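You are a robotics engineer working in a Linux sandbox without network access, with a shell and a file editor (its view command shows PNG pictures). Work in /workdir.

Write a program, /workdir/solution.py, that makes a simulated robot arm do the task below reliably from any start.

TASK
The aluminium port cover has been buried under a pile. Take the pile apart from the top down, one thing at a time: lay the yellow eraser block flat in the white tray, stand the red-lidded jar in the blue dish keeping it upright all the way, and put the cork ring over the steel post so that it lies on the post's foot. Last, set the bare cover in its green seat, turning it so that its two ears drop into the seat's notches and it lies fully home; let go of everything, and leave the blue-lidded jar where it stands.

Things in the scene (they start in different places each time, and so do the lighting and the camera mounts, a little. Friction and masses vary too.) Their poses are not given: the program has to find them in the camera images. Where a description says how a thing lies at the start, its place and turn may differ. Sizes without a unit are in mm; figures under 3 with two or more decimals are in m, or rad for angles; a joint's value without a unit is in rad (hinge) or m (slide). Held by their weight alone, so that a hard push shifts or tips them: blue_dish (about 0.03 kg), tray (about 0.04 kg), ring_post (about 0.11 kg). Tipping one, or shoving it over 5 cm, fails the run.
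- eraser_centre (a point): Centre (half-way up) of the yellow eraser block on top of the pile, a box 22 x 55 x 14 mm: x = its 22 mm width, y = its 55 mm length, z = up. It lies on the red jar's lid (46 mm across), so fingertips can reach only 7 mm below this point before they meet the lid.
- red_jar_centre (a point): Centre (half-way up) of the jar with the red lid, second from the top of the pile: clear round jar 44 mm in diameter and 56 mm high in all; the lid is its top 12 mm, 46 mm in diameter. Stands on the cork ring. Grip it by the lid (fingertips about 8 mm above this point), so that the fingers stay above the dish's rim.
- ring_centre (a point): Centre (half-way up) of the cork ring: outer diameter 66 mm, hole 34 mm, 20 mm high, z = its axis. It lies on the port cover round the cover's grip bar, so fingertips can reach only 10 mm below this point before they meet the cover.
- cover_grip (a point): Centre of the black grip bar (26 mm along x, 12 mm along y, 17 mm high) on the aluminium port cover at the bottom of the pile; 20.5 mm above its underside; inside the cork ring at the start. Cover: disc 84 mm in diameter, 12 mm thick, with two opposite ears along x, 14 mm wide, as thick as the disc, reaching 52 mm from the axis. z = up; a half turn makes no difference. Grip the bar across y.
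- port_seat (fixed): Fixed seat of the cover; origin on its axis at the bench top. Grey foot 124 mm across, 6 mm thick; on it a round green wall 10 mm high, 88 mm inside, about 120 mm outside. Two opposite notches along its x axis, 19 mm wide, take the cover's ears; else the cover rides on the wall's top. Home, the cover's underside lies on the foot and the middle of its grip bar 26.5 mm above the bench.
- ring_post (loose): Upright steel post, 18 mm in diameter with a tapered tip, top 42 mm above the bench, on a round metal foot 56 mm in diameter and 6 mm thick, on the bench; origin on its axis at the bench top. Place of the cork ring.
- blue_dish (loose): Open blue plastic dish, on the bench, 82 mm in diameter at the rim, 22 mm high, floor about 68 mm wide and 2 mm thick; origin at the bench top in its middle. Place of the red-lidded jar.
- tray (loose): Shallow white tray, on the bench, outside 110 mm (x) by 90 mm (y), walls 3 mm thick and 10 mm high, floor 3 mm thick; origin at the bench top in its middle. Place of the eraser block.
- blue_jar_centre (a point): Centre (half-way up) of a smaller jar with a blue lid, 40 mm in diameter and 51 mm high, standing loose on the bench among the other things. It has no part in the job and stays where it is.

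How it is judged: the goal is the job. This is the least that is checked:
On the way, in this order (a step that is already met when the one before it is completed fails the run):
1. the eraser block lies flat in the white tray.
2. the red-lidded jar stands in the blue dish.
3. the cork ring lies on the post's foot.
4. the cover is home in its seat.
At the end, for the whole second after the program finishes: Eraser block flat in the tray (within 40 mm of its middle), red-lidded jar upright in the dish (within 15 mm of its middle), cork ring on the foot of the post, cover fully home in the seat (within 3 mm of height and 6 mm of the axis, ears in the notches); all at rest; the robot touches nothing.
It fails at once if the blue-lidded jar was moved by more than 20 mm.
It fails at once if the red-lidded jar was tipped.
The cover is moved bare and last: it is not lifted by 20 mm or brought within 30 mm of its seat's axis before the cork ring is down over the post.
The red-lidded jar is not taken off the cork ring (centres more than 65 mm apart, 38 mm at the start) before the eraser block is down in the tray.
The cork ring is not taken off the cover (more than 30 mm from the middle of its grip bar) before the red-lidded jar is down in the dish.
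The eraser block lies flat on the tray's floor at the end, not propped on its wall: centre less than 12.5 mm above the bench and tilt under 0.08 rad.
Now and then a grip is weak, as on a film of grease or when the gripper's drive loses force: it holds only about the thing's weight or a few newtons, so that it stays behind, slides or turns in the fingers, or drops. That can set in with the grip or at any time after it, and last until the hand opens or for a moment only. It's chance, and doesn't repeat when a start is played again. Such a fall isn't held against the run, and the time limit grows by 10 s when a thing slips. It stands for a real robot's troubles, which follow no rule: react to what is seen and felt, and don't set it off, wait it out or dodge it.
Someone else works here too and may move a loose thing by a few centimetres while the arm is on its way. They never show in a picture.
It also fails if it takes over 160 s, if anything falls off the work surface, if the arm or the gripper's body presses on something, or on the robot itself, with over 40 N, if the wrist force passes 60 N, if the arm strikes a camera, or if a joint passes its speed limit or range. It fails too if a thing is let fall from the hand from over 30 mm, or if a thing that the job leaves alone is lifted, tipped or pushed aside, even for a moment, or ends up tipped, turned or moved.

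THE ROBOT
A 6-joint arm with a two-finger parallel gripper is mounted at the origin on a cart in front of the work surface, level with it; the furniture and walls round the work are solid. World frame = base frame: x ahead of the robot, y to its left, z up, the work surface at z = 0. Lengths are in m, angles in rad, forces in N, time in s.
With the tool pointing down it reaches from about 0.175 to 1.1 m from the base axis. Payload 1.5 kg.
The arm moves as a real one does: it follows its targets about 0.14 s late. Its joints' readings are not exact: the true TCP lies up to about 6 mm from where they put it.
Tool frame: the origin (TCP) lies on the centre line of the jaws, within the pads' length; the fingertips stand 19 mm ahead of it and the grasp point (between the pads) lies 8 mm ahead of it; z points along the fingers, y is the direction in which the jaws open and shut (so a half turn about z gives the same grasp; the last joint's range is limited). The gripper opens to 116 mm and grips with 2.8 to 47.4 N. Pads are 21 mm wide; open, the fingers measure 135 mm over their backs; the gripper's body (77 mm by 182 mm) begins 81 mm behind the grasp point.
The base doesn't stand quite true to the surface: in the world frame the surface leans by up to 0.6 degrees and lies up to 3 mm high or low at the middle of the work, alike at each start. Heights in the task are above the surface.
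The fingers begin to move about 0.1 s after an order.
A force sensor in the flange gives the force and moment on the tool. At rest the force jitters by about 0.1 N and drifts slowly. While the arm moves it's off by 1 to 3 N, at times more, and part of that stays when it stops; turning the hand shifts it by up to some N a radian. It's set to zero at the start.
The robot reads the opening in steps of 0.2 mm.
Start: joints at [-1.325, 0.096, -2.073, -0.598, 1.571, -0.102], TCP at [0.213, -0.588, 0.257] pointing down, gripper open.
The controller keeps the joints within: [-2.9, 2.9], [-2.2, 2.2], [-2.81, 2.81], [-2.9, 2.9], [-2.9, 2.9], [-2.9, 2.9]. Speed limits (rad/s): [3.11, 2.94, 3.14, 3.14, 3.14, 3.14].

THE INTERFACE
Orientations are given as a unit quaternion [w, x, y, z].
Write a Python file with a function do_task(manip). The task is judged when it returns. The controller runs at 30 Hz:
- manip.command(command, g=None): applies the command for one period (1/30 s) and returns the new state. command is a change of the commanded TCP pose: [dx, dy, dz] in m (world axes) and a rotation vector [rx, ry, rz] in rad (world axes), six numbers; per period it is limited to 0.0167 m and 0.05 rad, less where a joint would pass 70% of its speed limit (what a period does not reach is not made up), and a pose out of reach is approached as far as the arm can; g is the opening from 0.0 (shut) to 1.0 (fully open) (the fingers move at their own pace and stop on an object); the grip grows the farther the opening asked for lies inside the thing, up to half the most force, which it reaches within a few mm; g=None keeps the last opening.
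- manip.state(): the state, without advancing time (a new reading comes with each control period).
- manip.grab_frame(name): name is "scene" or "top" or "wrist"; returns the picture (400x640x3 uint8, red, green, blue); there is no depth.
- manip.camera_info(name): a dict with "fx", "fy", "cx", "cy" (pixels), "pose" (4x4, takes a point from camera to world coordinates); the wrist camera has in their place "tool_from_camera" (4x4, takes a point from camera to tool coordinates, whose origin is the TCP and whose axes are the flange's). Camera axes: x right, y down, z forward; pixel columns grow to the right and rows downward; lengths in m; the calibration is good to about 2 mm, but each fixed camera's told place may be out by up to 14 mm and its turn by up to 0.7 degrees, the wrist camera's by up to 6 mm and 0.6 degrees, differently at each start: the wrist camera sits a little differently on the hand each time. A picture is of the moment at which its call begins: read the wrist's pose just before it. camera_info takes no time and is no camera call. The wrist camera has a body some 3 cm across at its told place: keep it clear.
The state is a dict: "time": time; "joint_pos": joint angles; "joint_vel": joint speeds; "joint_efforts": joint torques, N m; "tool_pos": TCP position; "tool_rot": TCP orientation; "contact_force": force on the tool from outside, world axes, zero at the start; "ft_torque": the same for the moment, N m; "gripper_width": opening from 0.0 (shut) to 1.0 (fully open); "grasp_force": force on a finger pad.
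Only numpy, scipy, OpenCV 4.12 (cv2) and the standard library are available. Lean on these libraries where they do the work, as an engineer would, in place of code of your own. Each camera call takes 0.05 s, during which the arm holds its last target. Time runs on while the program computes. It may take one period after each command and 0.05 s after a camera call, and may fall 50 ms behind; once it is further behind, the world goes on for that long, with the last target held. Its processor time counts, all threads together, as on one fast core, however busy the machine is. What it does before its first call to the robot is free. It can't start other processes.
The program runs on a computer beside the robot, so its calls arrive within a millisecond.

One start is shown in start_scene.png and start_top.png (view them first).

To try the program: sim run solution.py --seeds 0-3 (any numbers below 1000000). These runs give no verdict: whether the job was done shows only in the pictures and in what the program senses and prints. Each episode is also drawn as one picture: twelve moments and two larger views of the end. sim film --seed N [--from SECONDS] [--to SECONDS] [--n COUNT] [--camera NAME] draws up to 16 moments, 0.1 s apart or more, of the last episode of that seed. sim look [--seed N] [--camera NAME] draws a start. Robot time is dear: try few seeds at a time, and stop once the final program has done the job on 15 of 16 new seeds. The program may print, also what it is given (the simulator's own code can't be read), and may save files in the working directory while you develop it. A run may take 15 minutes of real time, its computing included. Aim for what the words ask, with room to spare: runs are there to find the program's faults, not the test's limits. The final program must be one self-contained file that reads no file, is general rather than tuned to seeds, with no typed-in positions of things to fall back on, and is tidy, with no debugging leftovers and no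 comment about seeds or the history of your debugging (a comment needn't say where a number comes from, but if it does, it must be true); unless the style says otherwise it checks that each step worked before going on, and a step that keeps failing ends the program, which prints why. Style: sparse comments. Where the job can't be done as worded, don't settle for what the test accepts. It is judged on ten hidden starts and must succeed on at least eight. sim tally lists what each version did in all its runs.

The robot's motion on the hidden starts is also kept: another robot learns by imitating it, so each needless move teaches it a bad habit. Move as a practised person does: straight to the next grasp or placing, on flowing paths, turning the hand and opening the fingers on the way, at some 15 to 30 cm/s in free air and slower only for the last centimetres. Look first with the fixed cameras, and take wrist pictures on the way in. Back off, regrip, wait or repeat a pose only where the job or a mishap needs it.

View /workdir/start_scene.png

View /workdir/start_top.png

```bash
cd /workdir; ls -la; sim --help; sim run --help; sim look --help; sim film --help; nproc; python3 -c "import sys,scipy,cv2;print(sys.version,scipy.__version__,cv2.__version__)"
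```

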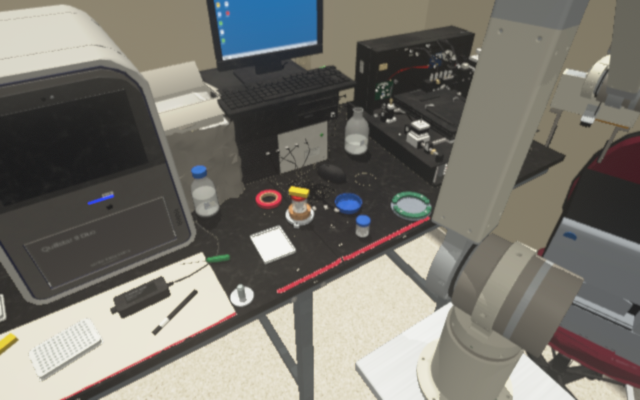

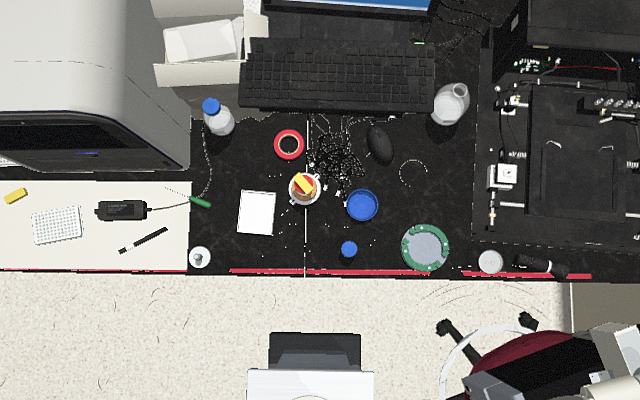

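```text
total 772
drwxr-xr-x  3 agent agent   4096 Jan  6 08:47 .
drwxr-xr-x 23 root  root    4096 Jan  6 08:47 ..
drwxr-xr-x  2 agent agent   4096 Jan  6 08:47 pics
-rw-r--r--  1 agent agent 291783 Jan  1  1970 start_scene.png
-rw-r--r--  1 agent agent 481478 Jan  1  1970 start_top.png
usage: sim [-h] {run,look,film,tally} ...

positional arguments:
  {run,look,film,tally}

options:
  -h, --help            show this help message and exit
usage: sim run [-h] [--seeds SEEDS] [--film] program

positional arguments:
  program

options:
  -h, --help     show this help message and exit
  --seeds SEEDS
  --film
usage: sim look [-h] [--seed SEED] [--camera CAMERA]

options:
  -h, --help       show this help message and exit
  --seed SEED
  --camera CAMERA
usage: sim film [-h] [--seed SEED] [--from START] [--to STOP] [--n N]
                [--camera CAMERA]

options:
  -h, --help       show this help message and exit
  --seed SEED
  --from START
  --to STOP
  --n N
  --camera CAMERA
4
3.13.15 (main, Aug  5 2026, 12:25:43) [GCC 15.3.0] 1.16.1 4.12.0
```

```bash
cd /workdir; ls pics; for s in 0 1 2 3; do sim look --seed $s --camera top; done; sim look --seed 0 --camera wrist; sim look --seed 1; ls pics; sim tally
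```

```text
picture: /workdir/pics/look_1.png
picture: /workdir/pics/look_2.png
picture: /workdir/pics/look_3.png
picture: /workdir/pics/look_4.png
picture: /workdir/pics/look_5.png
picture: /workdir/pics/look_6.png
look_1.png
look_2.png
look_3.png
look_4.png
look_5.png
look_6.png
no runs yet
```

```bash
cd /workdir; python3 -c "
import cv2,numpy as np
I=[cv2.imread(f'pics/look_{i}.png') for i in range(1,7)]
print([i.shape for i in I])
cv2.imwrite('m.png',np.vstack([np.hstack(I[i:i+2]) for i in (0,2,4)]))"
```

View /workdir/m.png

```text
[(400, 640, 3), (400, 640, 3), (400, 640, 3), (400, 640, 3), (400, 640, 3), (400, 640, 3)]
```

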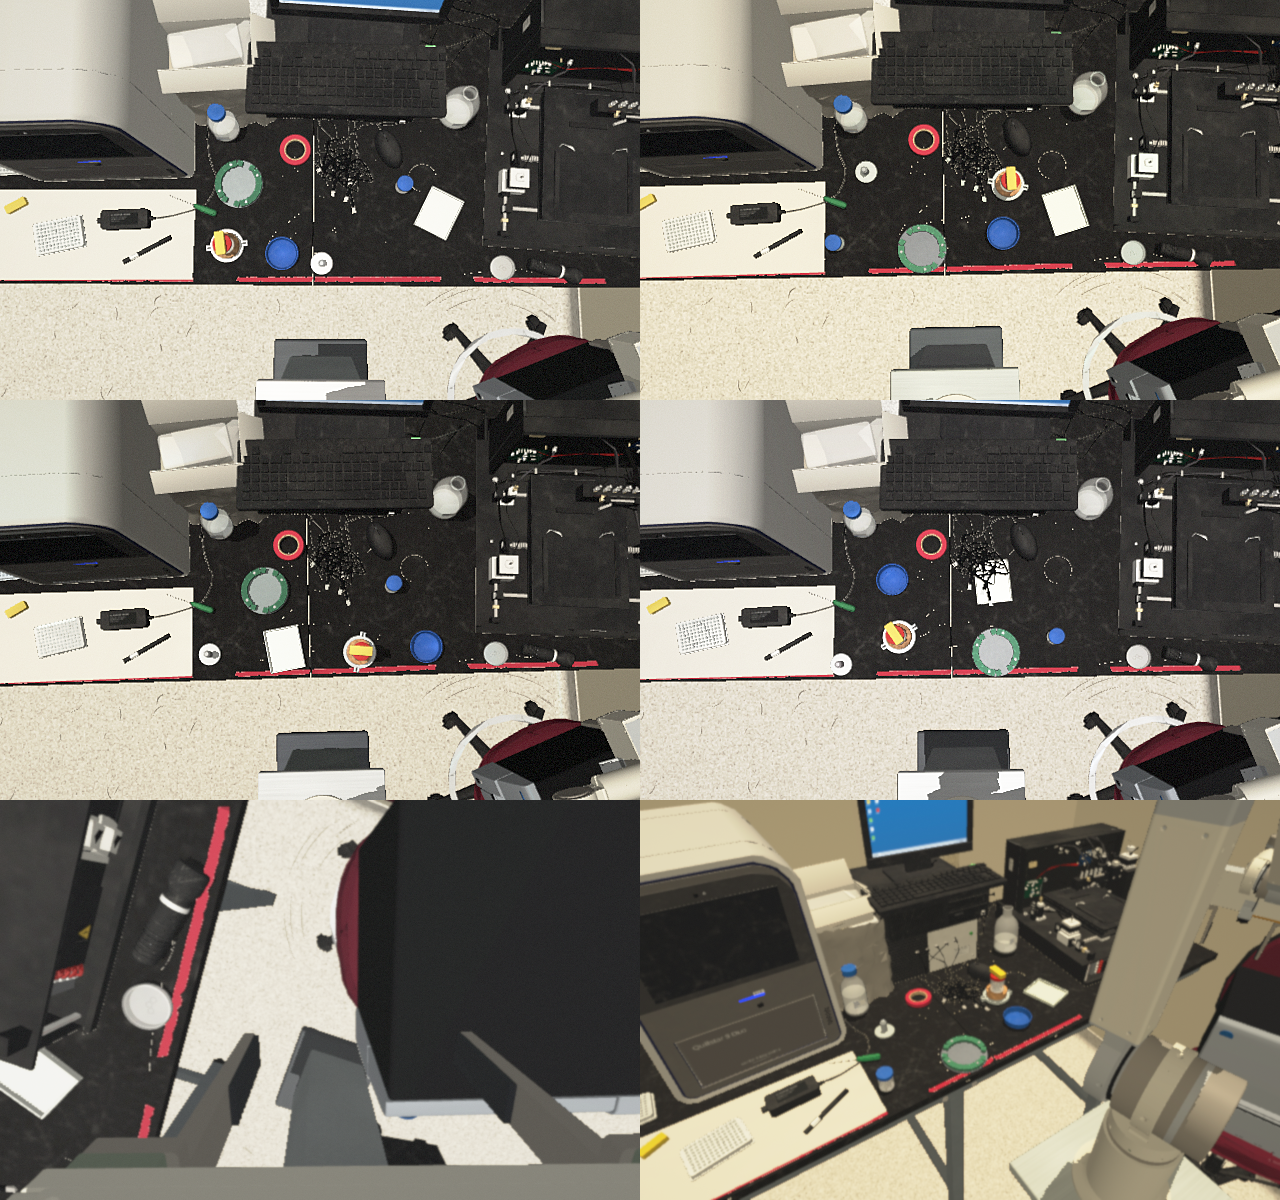

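```bash
cd /workdir; mkdir -p d; cat > probe.py <<'E'
import numpy as np, pickle, os, time
def do_task(m):
    np.set_printoptions(precision=4,suppress=True)
    D={'state':m.state()}
    for c in('top','scene','wrist'):
        D[c]=(m.grab_frame(c),m.camera_info(c))
    D['top2']=m.grab_frame('top')
    n=len([f for f in os.listdir('/workdir/d') if f.startswith('s')])
    pickle.dump(D,open(f'/workdir/d/s{n}.pk','wb'))
    print(n, D['state']); 
    for c in('top','scene','wrist'): print(c,D[c][1])
E
sim run probe.py --seeds 0-1; ls d pics
```

```text
seed 0: ran (1.5 s)
  peaks (forces smoothed over 0.04 s; joint_speed as a share of its limit): {'wrist_N': 0.02, 'joint_speed': 0.0}
  printed:
    0 {'time': 0.0, 'joint_pos': array([-1.3255,  0.096 , -2.0738, -0.5975,  1.5708, -0.1025]), 'joint_vel': array([ 0.0006, -0.0006, -0.0012, -0.0037, -0.0013, -0.0001]), 'joint_efforts': array([ -0.0444, -28.584 ,  16.3209,  -2.3656,  -0.0015,   0.0024]), 'tool_pos': array([ 0.2129, -0.5872,  0.2567]), 'tool_rot': array([-0.0005,  0.8188, -0.5741, -0.0006]), 'contact_force': array([0., 0., 0.]), 'ft_torque': array([-0.0001, -0.0009,  0.0005]), 'grasp_force': 0.0, 'gripper_width': 0.9992932253059819}
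    top {'fx': 543.7172181399378, 'fy': 543.7172181399378, 'cx': 321.69033846887544, 'cy': 204.2562405851217, 'pose': array([[-0.003 , -0.9908,  0.1353,  0.4059],
           [-1.    ,  0.0033,  0.0018, -0.0033],
           [-0.0023, -0.1353, -0.9908,  1.3898],
           [ 0.    ,  0.    ,  0.    ,  1.    ]])}
    scene {'fx': 395.78583564360457, 'fy': 395.78583564360457, 'cx': 321.58631324441507, 'cy': 195.2219110951672, 'pose': array([[-0.5708, -0.502 ,  0.6498, -0.1797],
           [-0.8206,  0.3756, -0.4306,  0.443 ],
           [-0.0279, -0.779 , -0.6263,  0.7765],
           [ 0.    ,  0.    ,  0.    ,  1.    ]])}
    wrist {'fx': 324.0756590124386, 'fy': 324.0756590124386, 'cx': 322.6981271529377, 'cy': 192.35038117624842, 'tool_from_camera': array([[ 0.    , -0.9626, -0.2709,  0.0799],
           [ 1.    ,  0.0003, -0.0011, -0.019 ],
           [ 0.0012, -0.2709,  0.9626, -0.1602],
           [ 0.    ,  0.    ,  0.    ,  1.    ]])}
seed 1: ran (1.5 s)
  peaks (forces smoothed over 0.04 s; joint_speed as a share of its limit): {'wrist_N': 0.02, 'joint_speed': 0.0}
  printed:
    1 {'time': 0.0, 'joint_pos': array([-1.3255,  0.096 , -2.0738, -0.5975,  1.5708, -0.1025]), 'joint_vel': array([-0.0005,  0.0003, -0.0009, -0.003 ,  0.0019,  0.0013]), 'joint_efforts': array([ -0.0431, -28.5918,  16.3238,  -2.3647,   0.0051,   0.0056]), 'tool_pos': array([ 0.2129, -0.5872,  0.2567]), 'tool_rot': array([-0.0005,  0.8188, -0.5741, -0.0006]), 'contact_force': array([0., 0., 0.]), 'ft_torque': array([0.0102, 0.0068, 0.0038]), 'grasp_force': 0.0, 'gripper_width': 0.9992932253059819}
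    top {'fx': 543.7172181399378, 'fy': 543.7172181399378, 'cx': 321.69033846887544, 'cy': 204.2562405851217, 'pose': array([[-0.0189, -0.9936,  0.1116,  0.3958],
           [-0.9998,  0.0193,  0.0023, -0.011 ],
           [-0.0044, -0.1115, -0.9938,  1.3789],
           [ 0.    ,  0.    ,  0.    ,  1.    ]])}
    scene {'fx': 395.78583564360457, 'fy': 395.78583564360457, 'cx': 321.58631324441507, 'cy': 195.2219110951672, 'pose': array([[-0.5311, -0.5201,  0.6689, -0.1601],
           [-0.8472,  0.3369, -0.4108,  0.4637],
           [-0.0117, -0.7849, -0.6195,  0.7716],
           [ 0.    ,  0.    ,  0.    ,  1.    ]])}
    wrist {'fx': 324.0756590124386, 'fy': 324.0756590124386, 'cx': 322.6981271529377, 'cy': 192.35038117624842, 'tool_from_camera': array([[ 0.    , -0.9626, -0.2709,  0.0799],
           [ 1.    ,  0.0003, -0.0011, -0.019 ],
           [ 0.0012, -0.2709,  0.9626, -0.1602],
           [ 0.    ,  0.    ,  0.    ,  1.    ]])}
2 run
d:
s0.pk
s1.pk

pics:
look_1.png
look_2.png
look_3.png
look_4.png
look_5.png
look_6.png
```

```bash
cd /workdir; mkdir -p tops; time (for s in $(seq 0 39); do p=$(sim look --seed $s --camera top | sed 's/picture: //'); cp $p tops/t$s.png; done); python3 -c "
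import cv2,numpy as np
I=[cv2.resize(cv2.imread(f'tops/t{i}.png')[90:300,165:505],None,fx=1.4,fy=1.4,interpolation=cv2.INTER_CUBIC) for i in range(4,24)]
cv2.imwrite('m.png',np.vstack([np.hstack(I[i:i+4]) for i in range(0,20,4)]))
import pickle
D=pickle.load(open('d/s0.pk','rb'))
cv2.imwrite('m2.png',cv2.resize(D['top'][0][90:300,165:505,::-1],None,fx=4,fy=4,interpolation=cv2.INTER_CUBIC))
"
```

View /workdir/m.png

View /workdir/m2.png

```text

real	1m10.831s
user	0m1.147s
sys	0m0.223s
```

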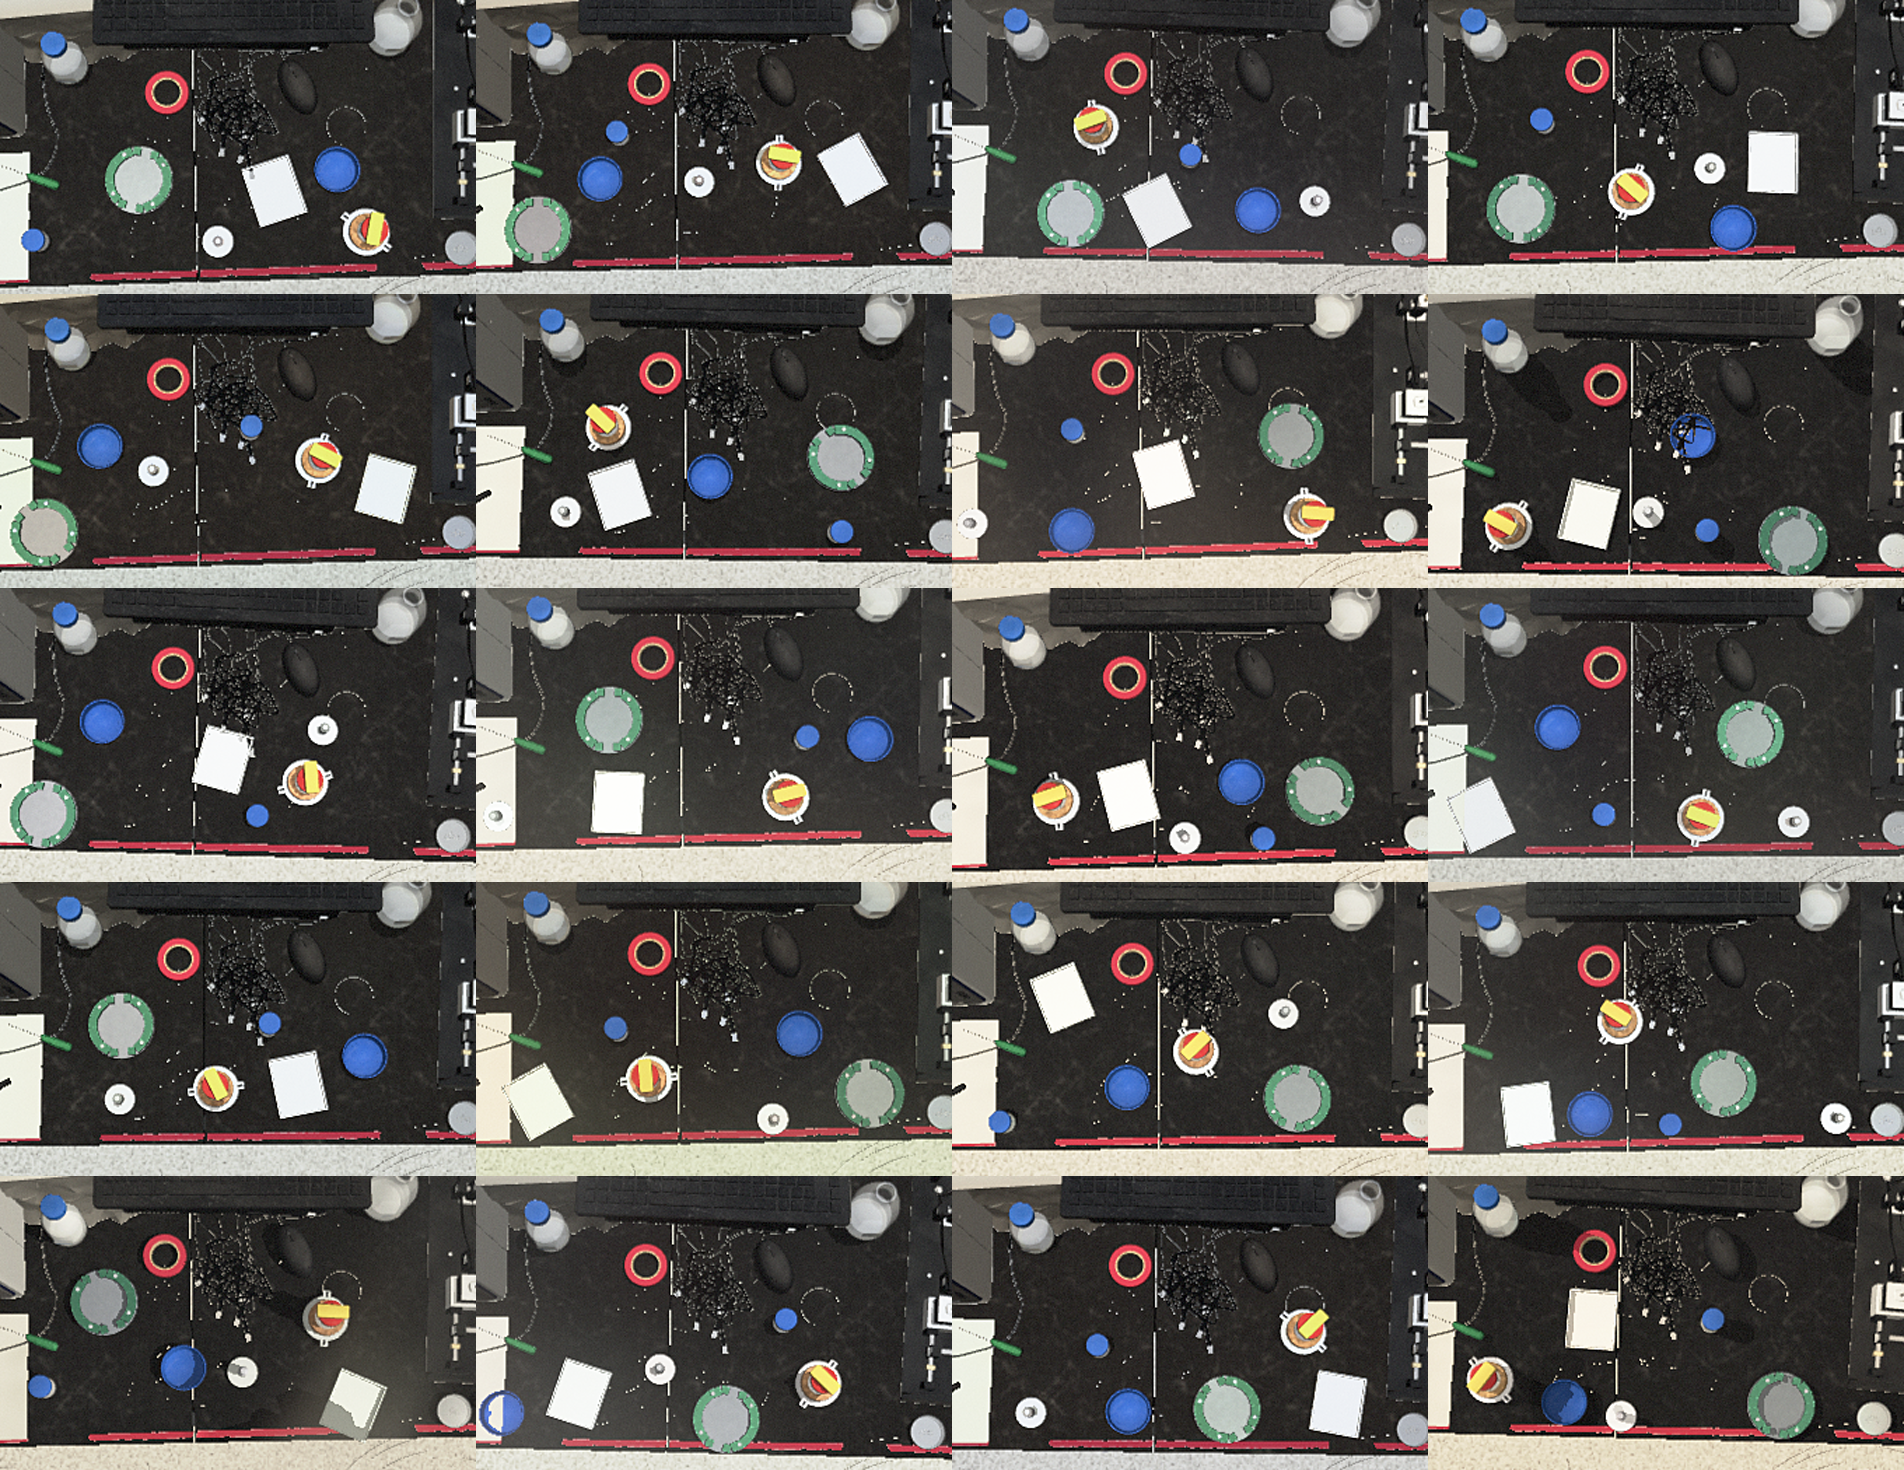

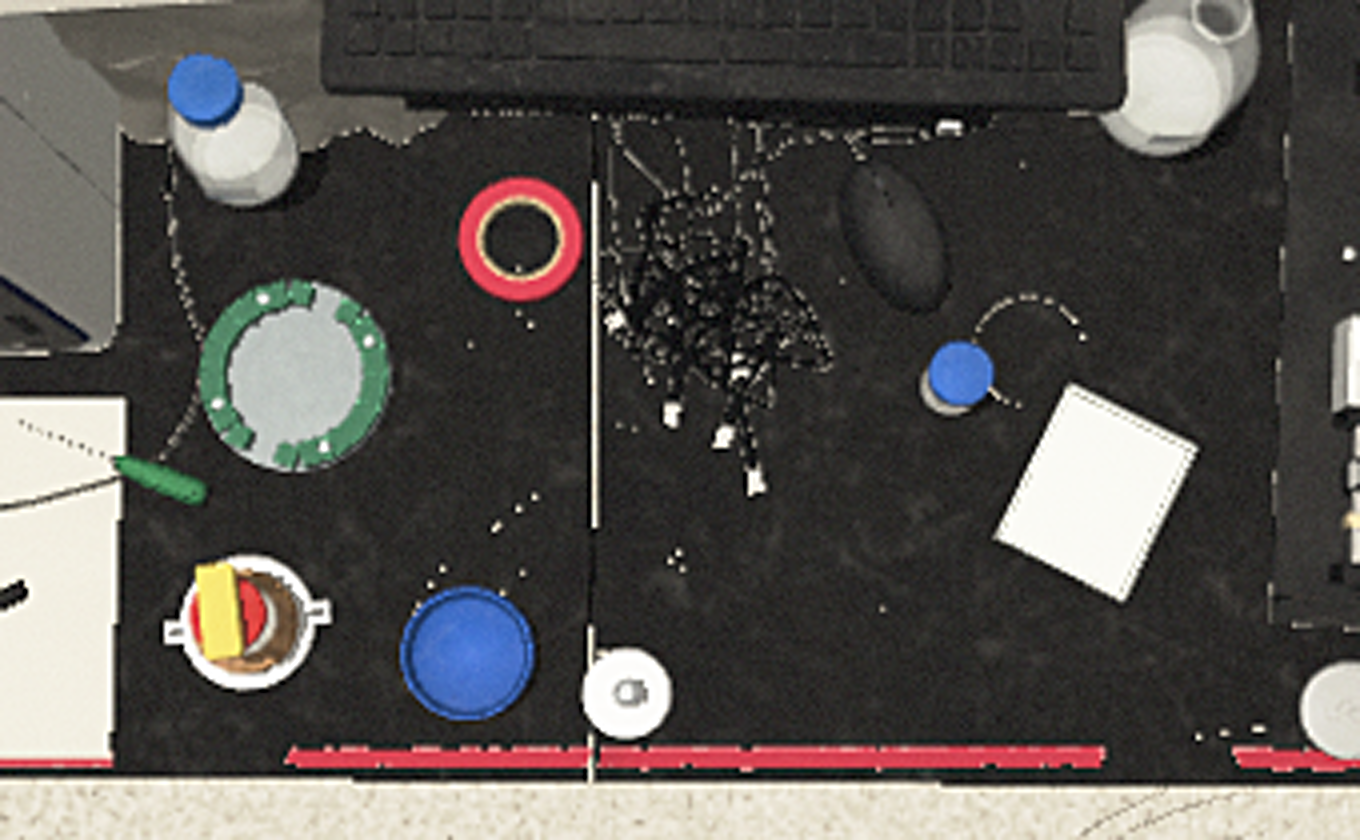

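```bash
cd /workdir; python3 -c "
import cv2,numpy as np
I=[cv2.resize(cv2.imread(f'tops/t{i}.png')[90:300,155:495],None,fx=1.4,fy=1.4,interpolation=cv2.INTER_CUBIC) for i in range(24,40)]
cv2.imwrite('m.png',np.vstack([np.hstack(I[i:i+4]) for i in range(0,16,4)]))
import pickle
D=pickle.load(open('d/s0.pk','rb'))
im,ci=D['top']
K=np.array([[ci['fx'],0,ci['cx']],[0,ci['fy'],ci['cy']],[0,0,1]]);T=np.linalg.inv(ci['pose'])
P=K@T[:3]
A=np.array([[0,-.001,1.0],[-.001,0,.7],[0,0,0],[0,0,1]])
o=cv2.warpPerspective(im[:,:,::-1],P@A,(1400,850),flags=cv2.WARP_INVERSE_MAP|cv2.INTER_CUBIC)
for u in range(0,1400,100): cv2.line(o,(u,0),(u,850),(0,255,255),1);cv2.putText(o,'%.1f'%(.7-u/1000),(u,15),0,.5,(0,0,255),2)
for v in range(0,850,100): cv2.line(o,(0,v),(1400,v),(0,255,255),1);cv2.putText(o,'%.1f'%(1-v/1000),(0,v),0,.5,(0,0,255),2)
cv2.imwrite('m2.png',o)
cv2.imwrite('m3.png',cv2.resize(D['scene'][0][60:330,100:500,::-1],None,fx=3.5,fy=3.5,interpolation=cv2.INTER_CUBIC))
"
```

View /workdir/m.png

View /workdir/m2.png

View /workdir/m3.png

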